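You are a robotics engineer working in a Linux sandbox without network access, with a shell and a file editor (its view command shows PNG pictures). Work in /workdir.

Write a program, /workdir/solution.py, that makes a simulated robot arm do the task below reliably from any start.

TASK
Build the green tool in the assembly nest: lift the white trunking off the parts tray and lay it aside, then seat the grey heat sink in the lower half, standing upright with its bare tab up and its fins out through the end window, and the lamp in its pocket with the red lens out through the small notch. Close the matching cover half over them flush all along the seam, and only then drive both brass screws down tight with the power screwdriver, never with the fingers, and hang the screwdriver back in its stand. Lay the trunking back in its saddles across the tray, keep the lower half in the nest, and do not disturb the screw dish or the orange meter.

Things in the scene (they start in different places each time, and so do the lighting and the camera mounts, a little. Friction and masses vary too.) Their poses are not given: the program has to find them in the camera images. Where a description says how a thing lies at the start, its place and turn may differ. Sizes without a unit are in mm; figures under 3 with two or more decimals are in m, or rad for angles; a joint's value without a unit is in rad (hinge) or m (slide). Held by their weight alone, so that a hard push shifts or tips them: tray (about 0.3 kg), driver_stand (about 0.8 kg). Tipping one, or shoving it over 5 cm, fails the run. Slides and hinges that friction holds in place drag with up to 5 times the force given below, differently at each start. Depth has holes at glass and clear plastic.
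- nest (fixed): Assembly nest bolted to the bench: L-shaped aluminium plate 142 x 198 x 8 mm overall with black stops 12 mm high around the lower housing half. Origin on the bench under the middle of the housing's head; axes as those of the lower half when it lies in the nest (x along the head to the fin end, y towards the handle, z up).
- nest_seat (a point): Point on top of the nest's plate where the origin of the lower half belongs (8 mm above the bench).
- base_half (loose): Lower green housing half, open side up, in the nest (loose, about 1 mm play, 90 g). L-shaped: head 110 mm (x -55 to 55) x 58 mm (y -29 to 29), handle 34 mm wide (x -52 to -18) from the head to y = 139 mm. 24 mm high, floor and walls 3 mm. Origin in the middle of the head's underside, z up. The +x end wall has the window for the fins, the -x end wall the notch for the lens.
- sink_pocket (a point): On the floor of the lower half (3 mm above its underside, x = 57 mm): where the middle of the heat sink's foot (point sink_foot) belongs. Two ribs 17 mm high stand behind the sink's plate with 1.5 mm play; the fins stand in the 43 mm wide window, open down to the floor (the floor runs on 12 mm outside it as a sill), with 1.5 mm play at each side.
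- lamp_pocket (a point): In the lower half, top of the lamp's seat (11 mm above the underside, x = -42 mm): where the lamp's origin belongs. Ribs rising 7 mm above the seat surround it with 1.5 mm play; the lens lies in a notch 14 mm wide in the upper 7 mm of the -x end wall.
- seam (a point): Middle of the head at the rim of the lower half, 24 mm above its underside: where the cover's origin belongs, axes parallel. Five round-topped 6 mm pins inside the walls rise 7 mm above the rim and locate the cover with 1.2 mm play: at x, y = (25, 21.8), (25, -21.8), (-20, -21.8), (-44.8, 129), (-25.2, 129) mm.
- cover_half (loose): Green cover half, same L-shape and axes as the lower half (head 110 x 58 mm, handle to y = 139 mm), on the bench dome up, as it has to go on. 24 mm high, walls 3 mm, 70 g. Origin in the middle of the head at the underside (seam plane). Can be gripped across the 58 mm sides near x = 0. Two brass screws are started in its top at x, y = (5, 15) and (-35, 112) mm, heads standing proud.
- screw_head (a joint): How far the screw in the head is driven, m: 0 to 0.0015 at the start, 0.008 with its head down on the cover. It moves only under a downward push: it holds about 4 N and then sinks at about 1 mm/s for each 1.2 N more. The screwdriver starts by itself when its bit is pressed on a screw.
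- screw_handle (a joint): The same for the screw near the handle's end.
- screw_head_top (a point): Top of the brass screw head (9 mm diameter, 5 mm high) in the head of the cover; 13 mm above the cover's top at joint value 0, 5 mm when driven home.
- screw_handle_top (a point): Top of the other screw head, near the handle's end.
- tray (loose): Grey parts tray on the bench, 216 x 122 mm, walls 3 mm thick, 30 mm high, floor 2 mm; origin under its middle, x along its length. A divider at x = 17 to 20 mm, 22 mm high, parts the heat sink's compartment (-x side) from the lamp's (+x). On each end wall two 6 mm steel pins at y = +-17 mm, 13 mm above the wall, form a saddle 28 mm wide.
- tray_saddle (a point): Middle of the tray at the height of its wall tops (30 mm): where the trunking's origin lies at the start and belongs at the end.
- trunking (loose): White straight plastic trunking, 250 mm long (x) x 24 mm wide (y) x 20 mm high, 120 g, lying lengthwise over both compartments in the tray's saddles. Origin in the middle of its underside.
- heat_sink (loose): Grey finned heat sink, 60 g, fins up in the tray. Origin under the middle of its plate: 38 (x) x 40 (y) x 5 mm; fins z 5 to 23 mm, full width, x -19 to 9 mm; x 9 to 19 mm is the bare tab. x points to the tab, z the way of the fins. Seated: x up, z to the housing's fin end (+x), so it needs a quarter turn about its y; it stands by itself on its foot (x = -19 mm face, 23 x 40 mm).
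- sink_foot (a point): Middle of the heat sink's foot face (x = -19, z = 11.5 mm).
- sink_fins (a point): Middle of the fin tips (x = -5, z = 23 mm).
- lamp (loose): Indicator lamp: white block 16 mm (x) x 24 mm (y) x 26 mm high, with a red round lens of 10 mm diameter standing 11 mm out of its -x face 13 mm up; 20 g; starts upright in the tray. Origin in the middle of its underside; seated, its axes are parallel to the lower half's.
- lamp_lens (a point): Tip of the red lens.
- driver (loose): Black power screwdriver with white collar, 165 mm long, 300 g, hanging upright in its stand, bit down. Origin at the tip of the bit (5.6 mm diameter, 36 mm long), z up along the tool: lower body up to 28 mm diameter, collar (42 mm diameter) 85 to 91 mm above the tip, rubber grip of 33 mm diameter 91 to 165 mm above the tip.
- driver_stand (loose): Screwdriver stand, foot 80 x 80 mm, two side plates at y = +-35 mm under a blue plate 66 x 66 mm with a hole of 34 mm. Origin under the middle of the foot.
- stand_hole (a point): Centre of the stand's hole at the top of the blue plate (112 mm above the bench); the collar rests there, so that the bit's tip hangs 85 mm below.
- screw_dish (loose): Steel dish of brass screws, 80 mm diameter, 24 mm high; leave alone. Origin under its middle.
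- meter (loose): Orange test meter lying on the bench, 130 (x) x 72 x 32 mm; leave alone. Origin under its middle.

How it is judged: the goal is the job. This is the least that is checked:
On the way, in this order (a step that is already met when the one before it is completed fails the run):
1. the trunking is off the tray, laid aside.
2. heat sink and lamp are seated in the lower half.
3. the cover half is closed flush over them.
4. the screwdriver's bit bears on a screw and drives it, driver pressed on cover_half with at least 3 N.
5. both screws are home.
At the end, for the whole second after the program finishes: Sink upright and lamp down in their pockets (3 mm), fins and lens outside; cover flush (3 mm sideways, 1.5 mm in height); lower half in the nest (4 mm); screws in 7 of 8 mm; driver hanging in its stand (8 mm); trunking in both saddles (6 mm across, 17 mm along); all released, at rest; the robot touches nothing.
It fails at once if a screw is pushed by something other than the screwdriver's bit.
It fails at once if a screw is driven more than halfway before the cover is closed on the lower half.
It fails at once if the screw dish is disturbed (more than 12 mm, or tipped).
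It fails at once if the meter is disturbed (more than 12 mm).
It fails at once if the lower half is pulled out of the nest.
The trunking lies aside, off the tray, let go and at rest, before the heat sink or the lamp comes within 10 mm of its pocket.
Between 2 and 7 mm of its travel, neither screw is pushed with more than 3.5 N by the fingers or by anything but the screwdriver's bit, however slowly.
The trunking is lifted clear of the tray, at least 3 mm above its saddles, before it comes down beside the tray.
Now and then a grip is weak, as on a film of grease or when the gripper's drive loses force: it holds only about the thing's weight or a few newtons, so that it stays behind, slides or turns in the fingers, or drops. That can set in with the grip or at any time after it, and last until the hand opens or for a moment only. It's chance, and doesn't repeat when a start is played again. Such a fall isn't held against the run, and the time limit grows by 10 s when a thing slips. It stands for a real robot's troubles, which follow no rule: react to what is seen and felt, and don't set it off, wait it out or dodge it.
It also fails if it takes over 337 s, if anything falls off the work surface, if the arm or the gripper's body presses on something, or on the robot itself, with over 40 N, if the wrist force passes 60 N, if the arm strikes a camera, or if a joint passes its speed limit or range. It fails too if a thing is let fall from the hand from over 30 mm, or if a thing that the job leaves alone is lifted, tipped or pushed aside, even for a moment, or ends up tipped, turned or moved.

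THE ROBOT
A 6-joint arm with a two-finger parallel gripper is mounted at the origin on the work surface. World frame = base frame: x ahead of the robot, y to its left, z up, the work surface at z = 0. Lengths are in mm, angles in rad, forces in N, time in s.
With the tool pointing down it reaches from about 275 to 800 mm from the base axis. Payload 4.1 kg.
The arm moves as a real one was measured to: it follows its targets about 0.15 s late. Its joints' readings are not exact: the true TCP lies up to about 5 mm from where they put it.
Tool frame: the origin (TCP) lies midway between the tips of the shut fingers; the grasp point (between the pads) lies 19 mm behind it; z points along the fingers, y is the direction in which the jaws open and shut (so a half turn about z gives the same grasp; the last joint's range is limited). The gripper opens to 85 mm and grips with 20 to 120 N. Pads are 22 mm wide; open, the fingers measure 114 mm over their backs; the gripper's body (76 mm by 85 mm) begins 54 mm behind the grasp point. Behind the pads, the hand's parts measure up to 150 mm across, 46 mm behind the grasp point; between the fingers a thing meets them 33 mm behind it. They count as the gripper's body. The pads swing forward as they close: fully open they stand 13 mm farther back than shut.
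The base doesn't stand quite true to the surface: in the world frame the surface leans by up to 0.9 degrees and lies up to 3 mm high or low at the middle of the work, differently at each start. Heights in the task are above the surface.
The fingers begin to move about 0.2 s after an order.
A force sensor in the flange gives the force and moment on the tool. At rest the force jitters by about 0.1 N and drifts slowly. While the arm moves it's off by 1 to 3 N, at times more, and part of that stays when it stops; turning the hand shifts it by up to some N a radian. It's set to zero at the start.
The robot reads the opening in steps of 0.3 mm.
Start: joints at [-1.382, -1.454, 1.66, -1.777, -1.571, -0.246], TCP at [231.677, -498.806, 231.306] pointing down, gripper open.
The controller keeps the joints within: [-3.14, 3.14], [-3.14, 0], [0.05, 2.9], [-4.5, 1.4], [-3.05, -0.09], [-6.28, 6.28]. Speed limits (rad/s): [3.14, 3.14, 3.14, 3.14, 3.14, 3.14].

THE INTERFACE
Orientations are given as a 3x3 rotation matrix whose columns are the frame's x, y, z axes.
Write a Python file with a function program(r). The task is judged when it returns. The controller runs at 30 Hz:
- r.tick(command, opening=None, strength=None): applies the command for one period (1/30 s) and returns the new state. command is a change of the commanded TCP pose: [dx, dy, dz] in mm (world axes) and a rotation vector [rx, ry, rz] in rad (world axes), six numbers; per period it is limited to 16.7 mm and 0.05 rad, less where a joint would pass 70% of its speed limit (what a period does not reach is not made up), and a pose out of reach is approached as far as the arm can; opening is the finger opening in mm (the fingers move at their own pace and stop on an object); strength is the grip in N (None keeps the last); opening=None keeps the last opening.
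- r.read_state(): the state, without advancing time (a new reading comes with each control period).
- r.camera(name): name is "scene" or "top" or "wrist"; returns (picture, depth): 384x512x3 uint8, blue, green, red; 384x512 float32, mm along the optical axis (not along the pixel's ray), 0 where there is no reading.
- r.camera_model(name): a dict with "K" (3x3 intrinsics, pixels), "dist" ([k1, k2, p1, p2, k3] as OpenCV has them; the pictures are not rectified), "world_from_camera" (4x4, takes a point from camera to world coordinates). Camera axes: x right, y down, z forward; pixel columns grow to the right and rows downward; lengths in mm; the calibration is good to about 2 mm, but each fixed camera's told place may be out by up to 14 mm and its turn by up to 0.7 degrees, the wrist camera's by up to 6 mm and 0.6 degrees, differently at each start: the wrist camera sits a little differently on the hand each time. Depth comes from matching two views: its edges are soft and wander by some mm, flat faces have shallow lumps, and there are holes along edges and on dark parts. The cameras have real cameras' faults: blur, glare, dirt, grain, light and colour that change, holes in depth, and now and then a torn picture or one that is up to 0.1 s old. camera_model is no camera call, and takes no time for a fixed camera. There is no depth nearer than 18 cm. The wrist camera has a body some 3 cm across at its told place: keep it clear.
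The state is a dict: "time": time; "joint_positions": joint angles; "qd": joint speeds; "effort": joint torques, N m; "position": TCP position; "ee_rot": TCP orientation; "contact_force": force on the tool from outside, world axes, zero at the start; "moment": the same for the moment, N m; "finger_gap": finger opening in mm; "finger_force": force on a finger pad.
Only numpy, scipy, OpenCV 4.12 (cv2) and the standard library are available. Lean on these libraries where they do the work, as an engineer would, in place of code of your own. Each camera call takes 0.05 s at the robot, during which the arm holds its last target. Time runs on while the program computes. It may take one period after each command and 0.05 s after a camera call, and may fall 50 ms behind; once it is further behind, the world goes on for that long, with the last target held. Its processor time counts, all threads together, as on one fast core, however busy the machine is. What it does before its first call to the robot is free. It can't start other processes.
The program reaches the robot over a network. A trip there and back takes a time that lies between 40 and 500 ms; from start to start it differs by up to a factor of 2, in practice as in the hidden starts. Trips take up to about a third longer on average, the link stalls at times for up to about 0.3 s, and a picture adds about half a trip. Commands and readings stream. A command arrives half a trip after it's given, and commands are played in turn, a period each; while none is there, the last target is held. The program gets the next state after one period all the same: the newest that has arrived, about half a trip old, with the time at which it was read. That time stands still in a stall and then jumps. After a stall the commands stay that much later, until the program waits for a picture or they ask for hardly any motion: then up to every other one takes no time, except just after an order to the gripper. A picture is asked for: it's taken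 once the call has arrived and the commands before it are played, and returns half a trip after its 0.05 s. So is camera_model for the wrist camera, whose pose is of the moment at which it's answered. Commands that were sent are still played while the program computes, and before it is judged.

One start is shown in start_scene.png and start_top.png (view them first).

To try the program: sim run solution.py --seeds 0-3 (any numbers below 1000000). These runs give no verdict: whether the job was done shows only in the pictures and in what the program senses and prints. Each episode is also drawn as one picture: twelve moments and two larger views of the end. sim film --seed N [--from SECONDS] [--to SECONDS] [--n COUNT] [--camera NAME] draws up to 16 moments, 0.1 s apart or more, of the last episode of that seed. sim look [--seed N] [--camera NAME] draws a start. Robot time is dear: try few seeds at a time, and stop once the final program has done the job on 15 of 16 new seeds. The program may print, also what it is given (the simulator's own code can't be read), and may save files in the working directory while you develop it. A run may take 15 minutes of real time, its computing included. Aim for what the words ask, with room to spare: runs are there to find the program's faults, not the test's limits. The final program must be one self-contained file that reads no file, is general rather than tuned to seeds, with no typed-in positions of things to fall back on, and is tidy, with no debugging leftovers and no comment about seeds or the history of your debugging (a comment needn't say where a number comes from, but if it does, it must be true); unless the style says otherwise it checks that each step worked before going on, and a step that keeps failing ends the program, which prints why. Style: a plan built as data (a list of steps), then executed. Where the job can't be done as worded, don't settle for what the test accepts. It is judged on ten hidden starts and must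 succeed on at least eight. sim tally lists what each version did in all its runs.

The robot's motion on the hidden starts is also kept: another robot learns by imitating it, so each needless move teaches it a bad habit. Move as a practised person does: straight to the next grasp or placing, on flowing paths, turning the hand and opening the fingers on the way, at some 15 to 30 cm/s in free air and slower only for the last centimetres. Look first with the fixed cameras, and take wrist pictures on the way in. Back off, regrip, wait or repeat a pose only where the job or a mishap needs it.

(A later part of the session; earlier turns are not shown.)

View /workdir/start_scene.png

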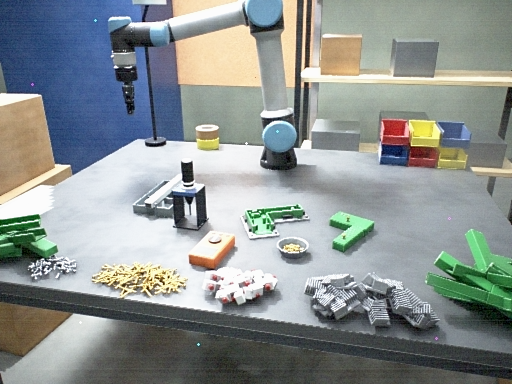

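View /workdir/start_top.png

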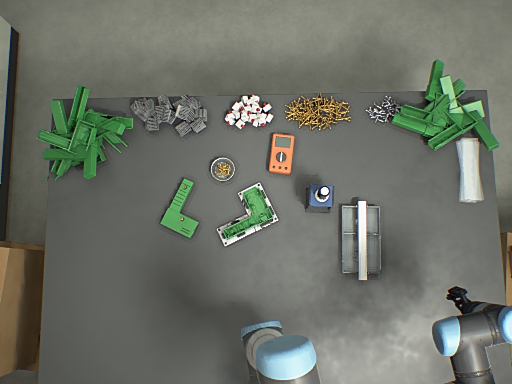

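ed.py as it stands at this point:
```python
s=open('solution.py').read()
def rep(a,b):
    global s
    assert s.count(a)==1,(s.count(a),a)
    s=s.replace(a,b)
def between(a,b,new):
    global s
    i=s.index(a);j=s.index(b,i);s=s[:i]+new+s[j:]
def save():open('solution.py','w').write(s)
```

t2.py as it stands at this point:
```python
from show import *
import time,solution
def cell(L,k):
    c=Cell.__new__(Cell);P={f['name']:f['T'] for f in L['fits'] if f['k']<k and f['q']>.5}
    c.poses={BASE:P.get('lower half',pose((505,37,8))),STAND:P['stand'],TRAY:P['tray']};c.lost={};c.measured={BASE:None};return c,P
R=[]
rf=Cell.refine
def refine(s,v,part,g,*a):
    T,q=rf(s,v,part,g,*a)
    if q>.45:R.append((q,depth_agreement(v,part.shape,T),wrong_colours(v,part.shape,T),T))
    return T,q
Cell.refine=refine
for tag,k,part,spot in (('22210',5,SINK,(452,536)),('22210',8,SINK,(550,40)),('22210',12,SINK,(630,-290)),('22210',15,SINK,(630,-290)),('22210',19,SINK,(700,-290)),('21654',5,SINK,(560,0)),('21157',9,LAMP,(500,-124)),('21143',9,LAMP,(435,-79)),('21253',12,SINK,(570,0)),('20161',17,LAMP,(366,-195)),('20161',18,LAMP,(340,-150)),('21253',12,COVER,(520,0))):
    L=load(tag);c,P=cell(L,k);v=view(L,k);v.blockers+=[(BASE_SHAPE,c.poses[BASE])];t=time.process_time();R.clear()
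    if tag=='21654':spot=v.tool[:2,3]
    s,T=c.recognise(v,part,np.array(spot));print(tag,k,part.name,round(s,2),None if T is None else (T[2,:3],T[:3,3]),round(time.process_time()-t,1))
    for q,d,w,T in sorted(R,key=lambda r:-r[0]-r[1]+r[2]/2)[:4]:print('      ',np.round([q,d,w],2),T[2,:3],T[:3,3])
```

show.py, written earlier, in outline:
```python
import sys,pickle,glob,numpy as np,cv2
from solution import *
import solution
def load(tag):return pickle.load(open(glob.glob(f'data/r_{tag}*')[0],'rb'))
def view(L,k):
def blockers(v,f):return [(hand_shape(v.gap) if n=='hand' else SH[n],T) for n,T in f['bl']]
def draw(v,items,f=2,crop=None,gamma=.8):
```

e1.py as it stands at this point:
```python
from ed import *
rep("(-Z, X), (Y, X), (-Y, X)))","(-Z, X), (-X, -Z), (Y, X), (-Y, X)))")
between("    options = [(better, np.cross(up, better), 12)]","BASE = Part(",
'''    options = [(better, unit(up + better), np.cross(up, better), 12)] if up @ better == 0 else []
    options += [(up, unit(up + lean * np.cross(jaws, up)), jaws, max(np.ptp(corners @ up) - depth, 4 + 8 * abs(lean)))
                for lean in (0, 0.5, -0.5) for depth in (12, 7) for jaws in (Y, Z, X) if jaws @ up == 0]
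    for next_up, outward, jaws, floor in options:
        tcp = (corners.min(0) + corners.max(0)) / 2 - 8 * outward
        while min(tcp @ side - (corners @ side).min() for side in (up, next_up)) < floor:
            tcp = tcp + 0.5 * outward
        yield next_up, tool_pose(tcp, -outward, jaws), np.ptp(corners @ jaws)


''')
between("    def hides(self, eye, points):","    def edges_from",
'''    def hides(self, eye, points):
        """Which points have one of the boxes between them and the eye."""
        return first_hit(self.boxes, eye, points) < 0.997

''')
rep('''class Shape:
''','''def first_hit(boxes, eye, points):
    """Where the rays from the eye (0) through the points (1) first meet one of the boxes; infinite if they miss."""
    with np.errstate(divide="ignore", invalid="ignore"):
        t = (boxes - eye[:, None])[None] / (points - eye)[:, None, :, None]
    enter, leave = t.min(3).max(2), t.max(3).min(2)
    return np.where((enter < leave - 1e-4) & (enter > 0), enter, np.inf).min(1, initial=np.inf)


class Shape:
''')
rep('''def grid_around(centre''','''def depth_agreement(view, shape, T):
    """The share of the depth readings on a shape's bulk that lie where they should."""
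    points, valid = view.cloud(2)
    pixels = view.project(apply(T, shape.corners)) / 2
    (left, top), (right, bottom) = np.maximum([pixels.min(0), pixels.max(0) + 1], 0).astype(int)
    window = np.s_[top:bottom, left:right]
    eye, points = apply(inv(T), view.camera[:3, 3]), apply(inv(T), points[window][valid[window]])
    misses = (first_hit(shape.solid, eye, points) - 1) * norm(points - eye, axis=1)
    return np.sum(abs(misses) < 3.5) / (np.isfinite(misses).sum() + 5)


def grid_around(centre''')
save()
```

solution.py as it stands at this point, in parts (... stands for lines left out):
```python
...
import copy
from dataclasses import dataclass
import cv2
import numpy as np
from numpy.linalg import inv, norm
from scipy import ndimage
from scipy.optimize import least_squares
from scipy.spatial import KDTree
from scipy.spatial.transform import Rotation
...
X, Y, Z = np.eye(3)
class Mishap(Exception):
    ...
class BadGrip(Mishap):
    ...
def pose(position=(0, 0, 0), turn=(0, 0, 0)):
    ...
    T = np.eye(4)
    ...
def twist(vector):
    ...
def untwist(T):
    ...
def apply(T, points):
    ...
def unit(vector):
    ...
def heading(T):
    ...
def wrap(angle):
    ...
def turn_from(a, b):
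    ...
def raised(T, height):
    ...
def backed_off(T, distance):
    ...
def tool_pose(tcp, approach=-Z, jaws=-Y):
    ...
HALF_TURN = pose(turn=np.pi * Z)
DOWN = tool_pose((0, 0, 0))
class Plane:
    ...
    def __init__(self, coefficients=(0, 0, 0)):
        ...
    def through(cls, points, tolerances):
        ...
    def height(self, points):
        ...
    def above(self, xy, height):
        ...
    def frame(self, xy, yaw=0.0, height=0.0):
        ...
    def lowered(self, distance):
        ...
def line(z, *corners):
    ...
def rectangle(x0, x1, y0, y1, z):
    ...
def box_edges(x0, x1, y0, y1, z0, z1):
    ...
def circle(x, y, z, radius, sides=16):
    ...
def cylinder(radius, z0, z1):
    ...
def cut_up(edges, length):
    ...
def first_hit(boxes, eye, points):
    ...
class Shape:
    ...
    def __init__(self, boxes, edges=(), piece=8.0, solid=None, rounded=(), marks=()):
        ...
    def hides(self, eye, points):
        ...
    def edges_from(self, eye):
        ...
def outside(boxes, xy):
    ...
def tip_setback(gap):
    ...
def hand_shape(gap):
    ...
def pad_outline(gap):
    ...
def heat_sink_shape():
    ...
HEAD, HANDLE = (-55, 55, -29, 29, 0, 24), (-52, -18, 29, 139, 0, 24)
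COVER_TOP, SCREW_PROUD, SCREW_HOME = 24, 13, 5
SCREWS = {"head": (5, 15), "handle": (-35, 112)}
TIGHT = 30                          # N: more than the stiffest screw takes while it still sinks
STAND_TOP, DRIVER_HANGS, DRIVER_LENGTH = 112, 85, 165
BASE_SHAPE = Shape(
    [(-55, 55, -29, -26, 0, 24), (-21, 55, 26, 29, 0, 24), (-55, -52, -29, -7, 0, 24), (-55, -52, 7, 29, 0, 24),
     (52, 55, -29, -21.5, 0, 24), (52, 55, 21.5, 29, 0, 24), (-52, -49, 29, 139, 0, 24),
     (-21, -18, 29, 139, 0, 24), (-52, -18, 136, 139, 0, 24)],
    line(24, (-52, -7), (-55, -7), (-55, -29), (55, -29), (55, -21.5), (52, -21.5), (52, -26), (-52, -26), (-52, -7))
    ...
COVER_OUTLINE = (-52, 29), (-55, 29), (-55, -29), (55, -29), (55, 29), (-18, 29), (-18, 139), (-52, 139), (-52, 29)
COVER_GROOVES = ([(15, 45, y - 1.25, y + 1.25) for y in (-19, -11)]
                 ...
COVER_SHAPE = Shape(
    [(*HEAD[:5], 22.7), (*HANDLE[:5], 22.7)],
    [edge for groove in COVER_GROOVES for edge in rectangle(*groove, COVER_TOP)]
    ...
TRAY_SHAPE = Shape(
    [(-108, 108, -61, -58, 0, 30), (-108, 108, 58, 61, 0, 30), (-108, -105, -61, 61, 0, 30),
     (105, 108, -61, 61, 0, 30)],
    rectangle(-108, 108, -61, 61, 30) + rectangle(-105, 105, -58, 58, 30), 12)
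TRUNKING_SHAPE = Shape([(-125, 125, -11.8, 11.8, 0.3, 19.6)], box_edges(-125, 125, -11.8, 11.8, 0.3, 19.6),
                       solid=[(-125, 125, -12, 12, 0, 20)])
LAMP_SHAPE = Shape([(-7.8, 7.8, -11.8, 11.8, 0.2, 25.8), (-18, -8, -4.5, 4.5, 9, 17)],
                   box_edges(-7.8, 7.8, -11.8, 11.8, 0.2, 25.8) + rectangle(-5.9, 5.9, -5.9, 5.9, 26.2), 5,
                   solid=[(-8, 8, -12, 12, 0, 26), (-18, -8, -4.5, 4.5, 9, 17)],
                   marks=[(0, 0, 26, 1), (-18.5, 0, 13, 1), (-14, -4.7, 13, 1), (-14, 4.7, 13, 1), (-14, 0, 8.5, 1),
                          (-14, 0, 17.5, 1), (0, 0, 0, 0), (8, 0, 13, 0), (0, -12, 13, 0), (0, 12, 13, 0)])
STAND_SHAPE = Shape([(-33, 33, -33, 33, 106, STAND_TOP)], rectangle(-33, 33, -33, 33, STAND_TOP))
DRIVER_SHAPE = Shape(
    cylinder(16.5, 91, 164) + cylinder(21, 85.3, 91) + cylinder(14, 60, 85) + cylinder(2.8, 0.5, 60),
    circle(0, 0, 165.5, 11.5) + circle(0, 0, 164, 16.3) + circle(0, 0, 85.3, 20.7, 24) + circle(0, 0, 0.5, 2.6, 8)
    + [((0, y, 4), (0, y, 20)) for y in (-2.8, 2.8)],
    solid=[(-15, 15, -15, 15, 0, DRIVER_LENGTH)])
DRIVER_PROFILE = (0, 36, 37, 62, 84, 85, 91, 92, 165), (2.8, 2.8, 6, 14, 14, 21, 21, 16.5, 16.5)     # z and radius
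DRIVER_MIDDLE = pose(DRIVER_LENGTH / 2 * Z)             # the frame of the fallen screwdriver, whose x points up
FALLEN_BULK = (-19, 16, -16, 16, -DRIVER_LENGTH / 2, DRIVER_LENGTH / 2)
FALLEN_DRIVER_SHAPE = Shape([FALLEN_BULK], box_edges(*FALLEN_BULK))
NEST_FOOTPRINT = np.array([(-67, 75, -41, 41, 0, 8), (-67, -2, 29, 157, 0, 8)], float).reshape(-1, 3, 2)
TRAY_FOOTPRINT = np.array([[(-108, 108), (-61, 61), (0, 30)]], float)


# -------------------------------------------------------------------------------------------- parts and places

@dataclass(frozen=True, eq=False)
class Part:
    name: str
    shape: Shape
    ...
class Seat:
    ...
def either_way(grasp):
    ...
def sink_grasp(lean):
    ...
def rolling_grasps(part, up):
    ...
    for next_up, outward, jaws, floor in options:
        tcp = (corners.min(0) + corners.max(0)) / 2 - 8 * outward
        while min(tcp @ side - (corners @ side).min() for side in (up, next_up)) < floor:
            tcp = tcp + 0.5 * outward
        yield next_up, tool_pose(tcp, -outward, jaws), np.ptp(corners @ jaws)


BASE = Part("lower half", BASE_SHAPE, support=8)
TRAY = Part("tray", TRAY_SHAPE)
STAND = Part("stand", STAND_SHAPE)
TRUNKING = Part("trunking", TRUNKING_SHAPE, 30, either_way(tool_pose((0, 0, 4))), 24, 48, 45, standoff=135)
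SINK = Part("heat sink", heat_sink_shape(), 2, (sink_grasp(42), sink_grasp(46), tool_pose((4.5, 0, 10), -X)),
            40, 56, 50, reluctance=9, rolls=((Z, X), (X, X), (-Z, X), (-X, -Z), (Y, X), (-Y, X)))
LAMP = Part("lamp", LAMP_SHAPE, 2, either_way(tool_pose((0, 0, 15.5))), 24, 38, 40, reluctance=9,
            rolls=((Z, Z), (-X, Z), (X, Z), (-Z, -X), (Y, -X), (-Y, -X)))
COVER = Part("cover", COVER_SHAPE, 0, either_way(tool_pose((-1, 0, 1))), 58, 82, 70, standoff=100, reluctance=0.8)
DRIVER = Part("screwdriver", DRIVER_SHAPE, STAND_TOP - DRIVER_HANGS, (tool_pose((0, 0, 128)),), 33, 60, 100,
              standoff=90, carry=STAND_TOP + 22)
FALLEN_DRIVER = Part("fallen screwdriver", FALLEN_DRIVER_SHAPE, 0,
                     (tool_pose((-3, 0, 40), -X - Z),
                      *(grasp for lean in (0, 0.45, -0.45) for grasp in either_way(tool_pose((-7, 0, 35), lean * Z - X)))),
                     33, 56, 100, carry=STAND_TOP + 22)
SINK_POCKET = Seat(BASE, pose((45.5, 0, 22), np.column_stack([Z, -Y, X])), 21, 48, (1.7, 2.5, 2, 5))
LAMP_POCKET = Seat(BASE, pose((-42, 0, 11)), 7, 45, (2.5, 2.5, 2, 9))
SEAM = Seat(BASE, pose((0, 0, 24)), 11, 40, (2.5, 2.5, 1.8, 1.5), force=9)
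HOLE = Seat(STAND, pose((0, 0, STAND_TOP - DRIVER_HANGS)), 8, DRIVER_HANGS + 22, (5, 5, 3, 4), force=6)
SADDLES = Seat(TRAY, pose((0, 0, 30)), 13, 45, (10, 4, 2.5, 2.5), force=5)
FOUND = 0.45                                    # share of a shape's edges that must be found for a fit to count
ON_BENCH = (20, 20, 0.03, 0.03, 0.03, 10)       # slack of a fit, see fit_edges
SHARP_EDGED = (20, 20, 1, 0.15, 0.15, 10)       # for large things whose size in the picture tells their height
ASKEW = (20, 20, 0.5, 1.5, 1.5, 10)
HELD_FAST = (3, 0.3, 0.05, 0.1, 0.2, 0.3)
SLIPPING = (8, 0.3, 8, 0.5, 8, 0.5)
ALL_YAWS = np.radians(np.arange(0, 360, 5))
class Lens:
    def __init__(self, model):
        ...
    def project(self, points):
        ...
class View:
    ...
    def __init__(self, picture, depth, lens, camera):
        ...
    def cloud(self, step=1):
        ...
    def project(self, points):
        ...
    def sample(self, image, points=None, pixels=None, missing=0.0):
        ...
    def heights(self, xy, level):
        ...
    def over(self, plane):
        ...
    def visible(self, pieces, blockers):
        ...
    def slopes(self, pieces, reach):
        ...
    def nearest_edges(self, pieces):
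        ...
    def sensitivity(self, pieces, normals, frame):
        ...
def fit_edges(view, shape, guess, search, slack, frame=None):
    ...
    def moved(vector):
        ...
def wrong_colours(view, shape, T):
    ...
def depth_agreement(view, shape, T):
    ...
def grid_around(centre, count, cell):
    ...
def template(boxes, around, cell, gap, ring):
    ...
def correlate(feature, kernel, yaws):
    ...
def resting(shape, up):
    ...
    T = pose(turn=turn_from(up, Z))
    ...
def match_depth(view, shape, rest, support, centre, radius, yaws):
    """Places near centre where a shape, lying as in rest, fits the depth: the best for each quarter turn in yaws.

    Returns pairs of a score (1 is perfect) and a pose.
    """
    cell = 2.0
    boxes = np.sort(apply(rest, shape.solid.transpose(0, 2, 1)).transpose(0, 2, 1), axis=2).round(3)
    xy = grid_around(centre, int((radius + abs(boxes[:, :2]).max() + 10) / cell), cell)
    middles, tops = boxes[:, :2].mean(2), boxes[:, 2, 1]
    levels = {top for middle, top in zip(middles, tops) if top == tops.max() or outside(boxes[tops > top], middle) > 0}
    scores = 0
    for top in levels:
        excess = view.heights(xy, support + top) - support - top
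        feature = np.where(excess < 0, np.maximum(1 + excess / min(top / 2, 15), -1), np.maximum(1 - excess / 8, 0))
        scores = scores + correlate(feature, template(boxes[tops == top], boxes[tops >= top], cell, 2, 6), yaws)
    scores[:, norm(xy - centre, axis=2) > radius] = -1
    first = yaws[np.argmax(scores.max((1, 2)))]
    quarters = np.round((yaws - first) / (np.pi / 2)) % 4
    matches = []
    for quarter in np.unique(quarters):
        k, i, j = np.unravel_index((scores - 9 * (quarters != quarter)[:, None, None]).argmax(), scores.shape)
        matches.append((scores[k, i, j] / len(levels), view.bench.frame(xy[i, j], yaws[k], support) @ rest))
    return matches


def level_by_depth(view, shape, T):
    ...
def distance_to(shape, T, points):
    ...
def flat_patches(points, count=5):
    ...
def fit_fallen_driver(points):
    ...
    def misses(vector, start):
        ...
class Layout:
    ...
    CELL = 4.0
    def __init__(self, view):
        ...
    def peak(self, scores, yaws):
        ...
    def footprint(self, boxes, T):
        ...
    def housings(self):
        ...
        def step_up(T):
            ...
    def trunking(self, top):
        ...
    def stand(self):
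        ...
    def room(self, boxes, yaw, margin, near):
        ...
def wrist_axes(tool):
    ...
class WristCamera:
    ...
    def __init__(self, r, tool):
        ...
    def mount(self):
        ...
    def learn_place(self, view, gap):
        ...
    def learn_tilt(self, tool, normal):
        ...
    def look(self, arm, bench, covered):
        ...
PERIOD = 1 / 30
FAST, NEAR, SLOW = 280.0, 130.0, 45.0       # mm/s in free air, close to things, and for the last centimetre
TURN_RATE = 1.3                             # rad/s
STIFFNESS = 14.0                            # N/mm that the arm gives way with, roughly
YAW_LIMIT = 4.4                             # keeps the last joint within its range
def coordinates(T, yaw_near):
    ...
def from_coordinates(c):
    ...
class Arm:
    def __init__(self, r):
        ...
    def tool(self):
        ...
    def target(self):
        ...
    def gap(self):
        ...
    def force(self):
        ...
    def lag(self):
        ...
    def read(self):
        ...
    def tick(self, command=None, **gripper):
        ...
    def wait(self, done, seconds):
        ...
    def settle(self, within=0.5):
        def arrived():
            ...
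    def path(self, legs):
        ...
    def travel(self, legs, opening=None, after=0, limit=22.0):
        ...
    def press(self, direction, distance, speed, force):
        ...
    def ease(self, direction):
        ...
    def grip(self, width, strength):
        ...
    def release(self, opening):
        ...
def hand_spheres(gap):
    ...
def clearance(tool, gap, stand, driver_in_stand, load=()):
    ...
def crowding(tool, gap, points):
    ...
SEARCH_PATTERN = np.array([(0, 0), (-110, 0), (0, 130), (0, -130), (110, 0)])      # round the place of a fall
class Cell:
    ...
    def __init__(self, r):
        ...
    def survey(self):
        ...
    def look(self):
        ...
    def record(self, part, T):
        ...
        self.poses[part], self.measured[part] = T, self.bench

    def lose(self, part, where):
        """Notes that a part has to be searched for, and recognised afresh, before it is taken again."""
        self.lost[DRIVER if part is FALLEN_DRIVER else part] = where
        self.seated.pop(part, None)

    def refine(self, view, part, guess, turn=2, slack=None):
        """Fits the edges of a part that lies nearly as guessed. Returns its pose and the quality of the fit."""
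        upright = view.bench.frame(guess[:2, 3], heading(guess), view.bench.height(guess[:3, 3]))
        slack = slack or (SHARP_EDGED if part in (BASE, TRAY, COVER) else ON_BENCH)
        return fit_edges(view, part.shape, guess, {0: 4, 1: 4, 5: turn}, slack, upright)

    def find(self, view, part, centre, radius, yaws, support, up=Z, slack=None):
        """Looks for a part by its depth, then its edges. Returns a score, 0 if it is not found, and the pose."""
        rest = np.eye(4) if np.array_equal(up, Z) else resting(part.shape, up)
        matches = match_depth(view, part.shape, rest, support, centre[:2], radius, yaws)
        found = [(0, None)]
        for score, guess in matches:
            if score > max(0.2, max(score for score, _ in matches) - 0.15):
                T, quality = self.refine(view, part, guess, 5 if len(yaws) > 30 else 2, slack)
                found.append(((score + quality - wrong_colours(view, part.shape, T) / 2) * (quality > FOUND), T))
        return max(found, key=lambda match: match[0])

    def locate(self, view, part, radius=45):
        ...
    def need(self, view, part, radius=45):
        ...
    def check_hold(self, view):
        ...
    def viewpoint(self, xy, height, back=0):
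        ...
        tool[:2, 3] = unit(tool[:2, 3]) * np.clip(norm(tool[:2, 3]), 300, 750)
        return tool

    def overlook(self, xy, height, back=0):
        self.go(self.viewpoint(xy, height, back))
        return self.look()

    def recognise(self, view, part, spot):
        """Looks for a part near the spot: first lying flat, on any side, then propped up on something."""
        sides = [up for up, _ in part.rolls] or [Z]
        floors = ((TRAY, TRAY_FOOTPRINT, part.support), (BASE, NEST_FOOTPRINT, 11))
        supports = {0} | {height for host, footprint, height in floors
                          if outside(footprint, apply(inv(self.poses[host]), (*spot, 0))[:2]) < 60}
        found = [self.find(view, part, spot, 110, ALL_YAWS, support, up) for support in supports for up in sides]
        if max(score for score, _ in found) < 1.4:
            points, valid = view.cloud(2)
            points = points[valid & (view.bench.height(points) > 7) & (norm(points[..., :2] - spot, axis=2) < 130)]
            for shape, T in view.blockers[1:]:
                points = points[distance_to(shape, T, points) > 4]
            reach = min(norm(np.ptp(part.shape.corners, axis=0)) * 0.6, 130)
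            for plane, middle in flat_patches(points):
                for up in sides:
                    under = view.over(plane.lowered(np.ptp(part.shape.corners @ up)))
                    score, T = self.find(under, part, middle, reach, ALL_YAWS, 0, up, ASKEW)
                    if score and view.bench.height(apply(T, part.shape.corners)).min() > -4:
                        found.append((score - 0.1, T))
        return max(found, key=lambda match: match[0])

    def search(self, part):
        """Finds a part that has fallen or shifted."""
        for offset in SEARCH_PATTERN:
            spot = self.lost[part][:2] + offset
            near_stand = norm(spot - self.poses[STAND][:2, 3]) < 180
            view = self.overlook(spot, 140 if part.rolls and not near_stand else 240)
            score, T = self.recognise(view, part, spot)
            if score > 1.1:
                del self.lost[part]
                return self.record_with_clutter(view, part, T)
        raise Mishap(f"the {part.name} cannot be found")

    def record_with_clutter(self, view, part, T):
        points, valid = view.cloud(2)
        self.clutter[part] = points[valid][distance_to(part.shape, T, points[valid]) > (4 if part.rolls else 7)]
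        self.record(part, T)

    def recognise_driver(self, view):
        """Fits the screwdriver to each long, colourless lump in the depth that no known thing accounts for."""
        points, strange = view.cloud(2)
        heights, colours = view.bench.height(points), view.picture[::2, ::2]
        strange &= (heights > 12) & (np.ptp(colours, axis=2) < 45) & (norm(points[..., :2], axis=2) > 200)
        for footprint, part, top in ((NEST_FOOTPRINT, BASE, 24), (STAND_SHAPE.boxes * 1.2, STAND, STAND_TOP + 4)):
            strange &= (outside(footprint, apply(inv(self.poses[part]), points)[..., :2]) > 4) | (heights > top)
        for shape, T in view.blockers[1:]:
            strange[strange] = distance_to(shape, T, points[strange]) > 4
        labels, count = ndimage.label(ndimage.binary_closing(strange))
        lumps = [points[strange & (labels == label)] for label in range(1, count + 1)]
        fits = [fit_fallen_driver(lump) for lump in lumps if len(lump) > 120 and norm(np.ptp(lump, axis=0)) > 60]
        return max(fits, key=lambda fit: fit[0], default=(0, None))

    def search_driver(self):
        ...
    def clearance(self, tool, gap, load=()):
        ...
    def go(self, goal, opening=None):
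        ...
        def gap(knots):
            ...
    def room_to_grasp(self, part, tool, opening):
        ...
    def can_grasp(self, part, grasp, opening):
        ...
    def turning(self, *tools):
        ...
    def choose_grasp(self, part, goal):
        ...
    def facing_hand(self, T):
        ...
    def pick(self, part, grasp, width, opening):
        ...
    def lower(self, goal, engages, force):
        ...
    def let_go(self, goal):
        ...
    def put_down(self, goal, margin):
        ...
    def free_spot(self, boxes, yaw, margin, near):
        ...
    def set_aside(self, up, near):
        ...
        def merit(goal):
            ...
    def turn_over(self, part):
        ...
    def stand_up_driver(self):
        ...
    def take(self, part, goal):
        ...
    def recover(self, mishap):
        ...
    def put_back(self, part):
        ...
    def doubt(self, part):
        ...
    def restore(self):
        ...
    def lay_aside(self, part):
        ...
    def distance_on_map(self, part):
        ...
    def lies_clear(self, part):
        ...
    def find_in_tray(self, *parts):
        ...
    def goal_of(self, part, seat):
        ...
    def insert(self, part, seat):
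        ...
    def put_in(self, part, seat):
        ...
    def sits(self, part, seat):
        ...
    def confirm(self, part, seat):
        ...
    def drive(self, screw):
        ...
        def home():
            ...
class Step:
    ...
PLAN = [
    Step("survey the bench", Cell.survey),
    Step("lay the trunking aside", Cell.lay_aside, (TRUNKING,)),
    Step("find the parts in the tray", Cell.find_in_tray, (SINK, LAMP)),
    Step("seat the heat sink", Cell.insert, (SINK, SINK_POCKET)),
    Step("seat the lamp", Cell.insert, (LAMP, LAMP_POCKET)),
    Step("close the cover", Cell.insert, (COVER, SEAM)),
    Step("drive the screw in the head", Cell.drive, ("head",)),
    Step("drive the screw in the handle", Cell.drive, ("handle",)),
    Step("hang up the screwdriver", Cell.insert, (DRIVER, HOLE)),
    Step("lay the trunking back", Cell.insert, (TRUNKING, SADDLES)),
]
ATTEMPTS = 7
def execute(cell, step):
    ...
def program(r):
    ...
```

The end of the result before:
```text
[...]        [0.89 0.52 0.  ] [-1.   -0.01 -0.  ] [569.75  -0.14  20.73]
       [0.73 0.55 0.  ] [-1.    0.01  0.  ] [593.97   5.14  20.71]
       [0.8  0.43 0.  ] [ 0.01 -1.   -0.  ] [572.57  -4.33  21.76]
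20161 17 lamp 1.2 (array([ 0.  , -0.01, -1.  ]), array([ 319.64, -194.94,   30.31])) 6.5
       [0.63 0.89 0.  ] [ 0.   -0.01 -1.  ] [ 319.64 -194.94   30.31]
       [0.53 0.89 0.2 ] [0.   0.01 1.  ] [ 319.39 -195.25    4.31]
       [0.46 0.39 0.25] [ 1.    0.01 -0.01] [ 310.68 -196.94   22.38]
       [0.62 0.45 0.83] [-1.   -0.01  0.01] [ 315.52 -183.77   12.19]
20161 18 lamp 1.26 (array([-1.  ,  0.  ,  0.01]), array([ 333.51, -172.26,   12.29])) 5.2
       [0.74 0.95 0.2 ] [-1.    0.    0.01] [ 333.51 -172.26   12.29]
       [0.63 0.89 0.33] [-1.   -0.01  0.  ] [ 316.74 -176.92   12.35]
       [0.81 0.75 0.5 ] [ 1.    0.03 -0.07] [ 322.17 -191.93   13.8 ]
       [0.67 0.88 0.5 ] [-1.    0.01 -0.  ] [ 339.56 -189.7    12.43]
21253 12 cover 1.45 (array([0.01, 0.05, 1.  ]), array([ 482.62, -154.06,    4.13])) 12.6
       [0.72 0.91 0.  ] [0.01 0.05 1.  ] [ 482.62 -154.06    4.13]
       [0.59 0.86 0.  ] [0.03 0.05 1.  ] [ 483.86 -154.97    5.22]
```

```bash
cd /workdir && cat > e1.py <<'E'
from ed import *
rep("(-Z, X), (-X, -Z), (Y, X), (-Y, X)))","(-Z, X), (-X, -Z), (Y, X), (-Y, X)))")
rep('''    boxes = np.sort(apply(rest, shape.solid.transpose(0, 2, 1)).transpose(0, 2, 1), axis=2).round(3)
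''','''    corners = apply(rest, shape.corners).reshape(-1, 8, 3).round(3)
    boxes = np.stack([corners.min(1), corners.max(1)], -1)
''')
rep('''                T, quality = self.refine(view, part, guess, 5 if len(yaws) > 30 else 2, slack)
                found.append(((score + quality - wrong_colours(view, part.shape, T) / 2) * (quality > FOUND), T))
''','''                T, quality = self.refine(view, part, guess, 5 if len(yaws) > 30 else 2, slack, 4 if max(abs(up)) == 1 else 9)
                if quality > FOUND:
                    score += quality + depth_agreement(view, part.shape, T) - wrong_colours(view, part.shape, T) / 2
                    found.append((score, T))
''')
rep("turn=2, slack=None):","turn=2, slack=None, shift=4):")
rep("{0: 4, 1: 4, 5: turn}, slack, upright)","{0: shift, 1: shift, 5: turn}, slack, upright)")
rep('''        sides = [up for up, _ in part.rolls] or [Z]
''','''        sides = [SINK_ON_EDGE if part is SINK and up[0] < 0 else up for up, _ in part.rolls] or [Z]
''')
rep('''BASE = Part("lower half"''','''SINK_ON_EDGE = unit((-18, 0, -10))      # up, when the sink lies foot upwards on its tab and the corners of its fins

BASE = Part("lower half"''')
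rep("for score, _ in found) < 1.4:","for score, _ in found) < 2.05:")
rep("if score > 1.1:","if score > 1.6:")
rep("                for up in sides:\n                    under","                for up in [up for up in sides if up is not SINK_ON_EDGE]:\n                    under")
save()
E
python3 e1.py; sed -i 's/\[:4\]:print/[:0]:print/' t2.py; OMP_NUM_THREADS=1 OPENBLAS_NUM_THREADS=1 python3 t2.py
```

```text
22210 5 heat sink 2.1 (array([ 1.  , -0.01,  0.  ]), array([452.11, 534.4 ,  20.78])) 3.6
22210 8 heat sink 1.55 (array([ 1.  , -0.01, -0.01]), array([607.65,  29.22,  25.37])) 14.5
22210 12 heat sink 2.43 (array([-0.88, -0.02, -0.48]), array([ 623.03, -294.73,   28.13])) 3.7
22210 15 heat sink 2.37 (array([-0.88, -0.02, -0.48]), array([ 623.02, -294.61,   28.15])) 3.4
22210 19 heat sink 2.31 (array([-0.88, -0.02, -0.48]), array([ 623.02, -294.11,   28.04])) 4.2
21654 5 heat sink 2.48 (array([ 0.01, -1.  ,  0.01]), array([610.51, -29.71,  24.06])) 6.8
21157 9 lamp 1.5 (array([ 0.92, -0.03, -0.38]), array([ 502.12, -124.26,   48.18])) 13.6
21143 9 lamp 2.4 (array([ 0.  , -0.03,  1.  ]), array([435.2 , -80.06,  22.39])) 12.9
21253 12 heat sink 2.29 (array([ 1.  ,  0.01, -0.  ]), array([570.91,   0.22,  31.73])) 5.5
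20161 17 lamp 2.09 (array([ 0.  , -0.01, -1.  ]), array([ 319.64, -194.94,   30.31])) 2.8
20161 18 lamp 2.21 (array([-1.  ,  0.  ,  0.01]), array([ 333.51, -172.26,   12.29])) 2.6
21253 12 cover 2.36 (array([0.01, 0.05, 1.  ]), array([ 482.62, -154.06,    4.13])) 9.4
```

```bash
cd /workdir && cat > e1.py <<'E'
from ed import *
between("    def recognise(self, view, part, spot):","    def record_with_clutter(",
'''    def cleared(self, view):
        """The view with the known things taken out of its depth, so that only what has gone astray stands out."""
        points, valid = view.cloud()
        heights = view.bench.height(points)
        raised_up = valid & (heights > 4)
        points, heights = points[raised_up], heights[raised_up]
        known = [distance_to(shape, T, points) < 4 for shape, T in view.blockers[1:]]
        known += [(outside(footprint, apply(inv(self.poses[host]), points)[:, :2]) < 4) & (heights < top)
                  for host, footprint, top in ((BASE, NEST_FOOTPRINT, 22), (STAND, STAND_FOOTPRINT, STAND_TOP + 4))]
        view, eye = view.over(view.bench), view.bench.height(view.camera[:3, 3])
        view.depth = view.depth.copy()
        view.depth[raised_up] *= eye / (eye - heights * np.any(known, 0))
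        return view

    def recognise(self, view, part, spot):
        """Looks for a part near the spot: first lying flat, on any side, then propped up on something."""
        view, sides = self.cleared(view), [up for up, _ in part.rolls] or [Z]
        floors = ((TRAY, TRAY_FOOTPRINT, part.support), (BASE, NEST_FOOTPRINT, 11))
        supports = {0} | {height for host, footprint, height in floors
                          if outside(footprint, apply(inv(self.poses[host]), (*spot, 0))[:2]) < 60}
        found = [self.find(view, part, spot, 110, ALL_YAWS, support, up) for support in supports
                 for up in sides + [SINK_ON_EDGE] * (part is SINK)]
        if max(score for score, _ in found) < 2.05:
            points, valid = view.cloud(2)
            points = points[valid & (view.bench.height(points) > 7) & (norm(points[..., :2] - spot, axis=2) < 130)]
            reach = min(norm(np.ptp(part.shape.corners, axis=0)) * 0.6, 130)
            for plane, middle in flat_patches(points):
                for up in sides:
                    under = view.over(plane.lowered(np.ptp(part.shape.corners @ up)))
                    score, T = self.find(under, part, middle, reach, ALL_YAWS, 0, up, ASKEW)
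                    if score and view.bench.height(apply(T, part.shape.corners)).min() > -4:
                        found.append((score - 0.1, T))
        return max(found, key=lambda match: match[0])

    def search(self, part):
        """Finds a part that has fallen or shifted."""
        sightings = []
        for offset in SEARCH_PATTERN:
            spot = self.lost[part][:2] + offset
            near_stand = norm(spot - self.poses[STAND][:2, 3]) < 180
            view = self.overlook(spot, 140 if part.rolls and not near_stand else 240)
            sightings.append((*self.recognise(view, part, spot), view))
            if sightings[-1][0] > 1.7:
                break
        score, T, view = max(sightings, key=lambda sighting: sighting[0])
        if score < 1.3:
            raise Mishap(f"the {part.name} cannot be found")
        del self.lost[part]
        self.record_with_clutter(view, part, T)

''')
between("        points, strange = view.cloud(2)","        labels, count",
'''        points, strange = self.cleared(view).cloud(2)
        strange &= (view.bench.height(points) > 12) & (norm(points[..., :2], axis=2) > 200)
        strange &= np.ptp(view.picture[::2, ::2], axis=2) < 45
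''')
rep('''TRAY_FOOTPRINT = np.array([[(-108, 108), (-61, 61), (0, 30)]], float)
''','''TRAY_FOOTPRINT = np.array([[(-108, 108), (-61, 61), (0, 30)]], float)
STAND_FOOTPRINT = np.array([[(-40, 40), (-40, 40), (0, STAND_TOP)]], float)
''')
rep('''                T, quality = self.refine(view, part, guess, 5 if len(yaws) > 30 else 2, slack, 4 if max(abs(up)) == 1 else 9)
''','''                turn, shift = 5 if len(yaws) > 30 else 2, 9 if up is SINK_ON_EDGE else 4
                T, quality = self.refine(view, part, guess, turn, slack, shift)
''')
rep('24, 48, 45, standoff=135)','24, 48, 45, standoff=135,\n                carry=60)')
save()
E
python3 e1.py; OMP_NUM_THREADS=1 OPENBLAS_NUM_THREADS=1 python3 t2.py; cat > t4.py <<'E'
from show import *
for tag in ('19952','20445'):
    L=load(tag);c=Cell.__new__(Cell)
    P={f['name']:f['T'] for f in L['fits'] if f['k'] in(2,3)};c.poses={BASE:P['lower half'],STAND:P['stand']}
    for k in range(4,6):
        v=view(L,k);v.blockers+=[(BASE_SHAPE,c.poses[BASE]),(STAND_SHAPE,c.poses[STAND])]
        s,T=c.recognise_driver(v);print(tag,k,round(s,2),None if T is None else (T[:3,3],T[:3,2]))
L=load('21654');c=Cell.__new__(Cell);P={f['name']:f['T'] for f in L['fits'] if f['k']<5 and f['q']>.5}
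c.poses={BASE:pose((505,37,8)),STAND:P['stand'],TRAY:P['tray']};c.lost={};c.measured={};c.held=None;c.clutter={};v=view(L,5)
s,T=c.recognise(v,SINK,v.tool[:2,3]);c.bench=v.bench;c.record_with_clutter(v,SINK,T);print(P['stand'][:3,3],T[:3,3])
for nu,w,width in rolling_grasps(SINK,T[2,:3]):
    print(nu,w[:3,2],[(round(c.room_to_grasp(SINK,T@g,width+7)),crowding(T@g,width+7,c.clutter[SINK])) for g in either_way(w)])
E
python3 t4.py
```

```text
22210 5 heat sink 2.1 (array([ 1.  , -0.01,  0.  ]), array([452.11, 534.4 ,  20.78])) 3.6
22210 8 heat sink 1.55 (array([ 1.  , -0.01, -0.01]), array([607.65,  29.22,  25.37])) 7.8
22210 12 heat sink 2.43 (array([-0.88, -0.02, -0.48]), array([ 623.03, -294.73,   28.13])) 3.4
22210 15 heat sink 2.37 (array([-0.88, -0.02, -0.48]), array([ 623.02, -294.61,   28.15])) 3.6
22210 19 heat sink 2.31 (array([-0.88, -0.02, -0.48]), array([ 623.02, -294.11,   28.04])) 3.7
21654 5 heat sink 1.61 (array([ 0.02, -1.  ,  0.01]), array([615.34, -28.14,  24.15])) 16.8
21157 9 lamp 1.7 (array([ 0.94, -0.02, -0.35]), array([ 503.97, -124.97,   48.61])) 16.2
21143 9 lamp 2.43 (array([ 0.01, -0.02,  1.  ]), array([435.28, -80.04,  22.38])) 14.5
21253 12 heat sink 2.32 (array([ 1.  ,  0.01, -0.  ]), array([570.9 ,   0.24,  31.73])) 6.1
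20161 17 lamp 2.09 (array([ 0.  , -0.01, -1.  ]), array([ 319.64, -194.94,   30.31])) 3.5
20161 18 lamp 2.21 (array([-1.  ,  0.  ,  0.01]), array([ 333.51, -172.26,   12.29])) 3.5
21253 12 cover 2.23 (array([0.03, 0.05, 1.  ]), array([ 483.9 , -155.13,    5.15])) 8.7
19952 4 0.81 (array([438.84, -21.67,  54.15]), array([-0.8 ,  0.4 , -0.44]))
19952 5 0.81 (array([437.74, -22.79,  54.14]), array([-0.81,  0.4 , -0.44]))
20445 4 0.8 (array([437.47, -21.82,  53.92]), array([-0.8 ,  0.4 , -0.44]))
20445 5 0.8 (array([437.54, -21.89,  53.74]), array([-0.81,  0.4 , -0.44]))
[586.41 -64.94   1.45] [615.34 -28.14  24.15]
[1. 0. 0.] [-0.71  0.71 -0.  ] [(-8, 8), (-8, 8)]
[-0. -1. -0.] [-0.  1. -0.] [(-11, 1719), (-11, 1719)]
[-0. -1. -0.] [-0.  1.  0.] [(-11, 366), (-15, 366)]
[-0. -1. -0.] [-0.  1. -0.] [(-9, 1703), (-9, 1703)]
[-0. -1. -0.] [-0.  1.  0.] [(-9, 345), (-15, 345)]
[-0. -1. -0.] [-0.45  0.89 -0.  ] [(-8, 170), (-8, 170)]
[-0. -1. -0.] [-0.    0.89  0.45] [(-33, 2471), (-33, 2471)]
[-0. -1. -0.] [-0.45  0.89 -0.  ] [(-8, 92), (-8, 92)]
[-0. -1. -0.] [-0.    0.89  0.45] [(-32, 2453), (-32, 2453)]
[-0. -1. -0.] [0.45 0.89 0.  ] [(-26, 1305), (-26, 1305)]
[-0. -1. -0.] [ 0.    0.89 -0.45] [(2, 0), (2, 0)]
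[-0. -1. -0.] [0.45 0.89 0.  ] [(-21, 1231), (-21, 1231)]
[-0. -1. -0.] [ 0.    0.89 -0.45] [(4, 0), (4, 0)]
```

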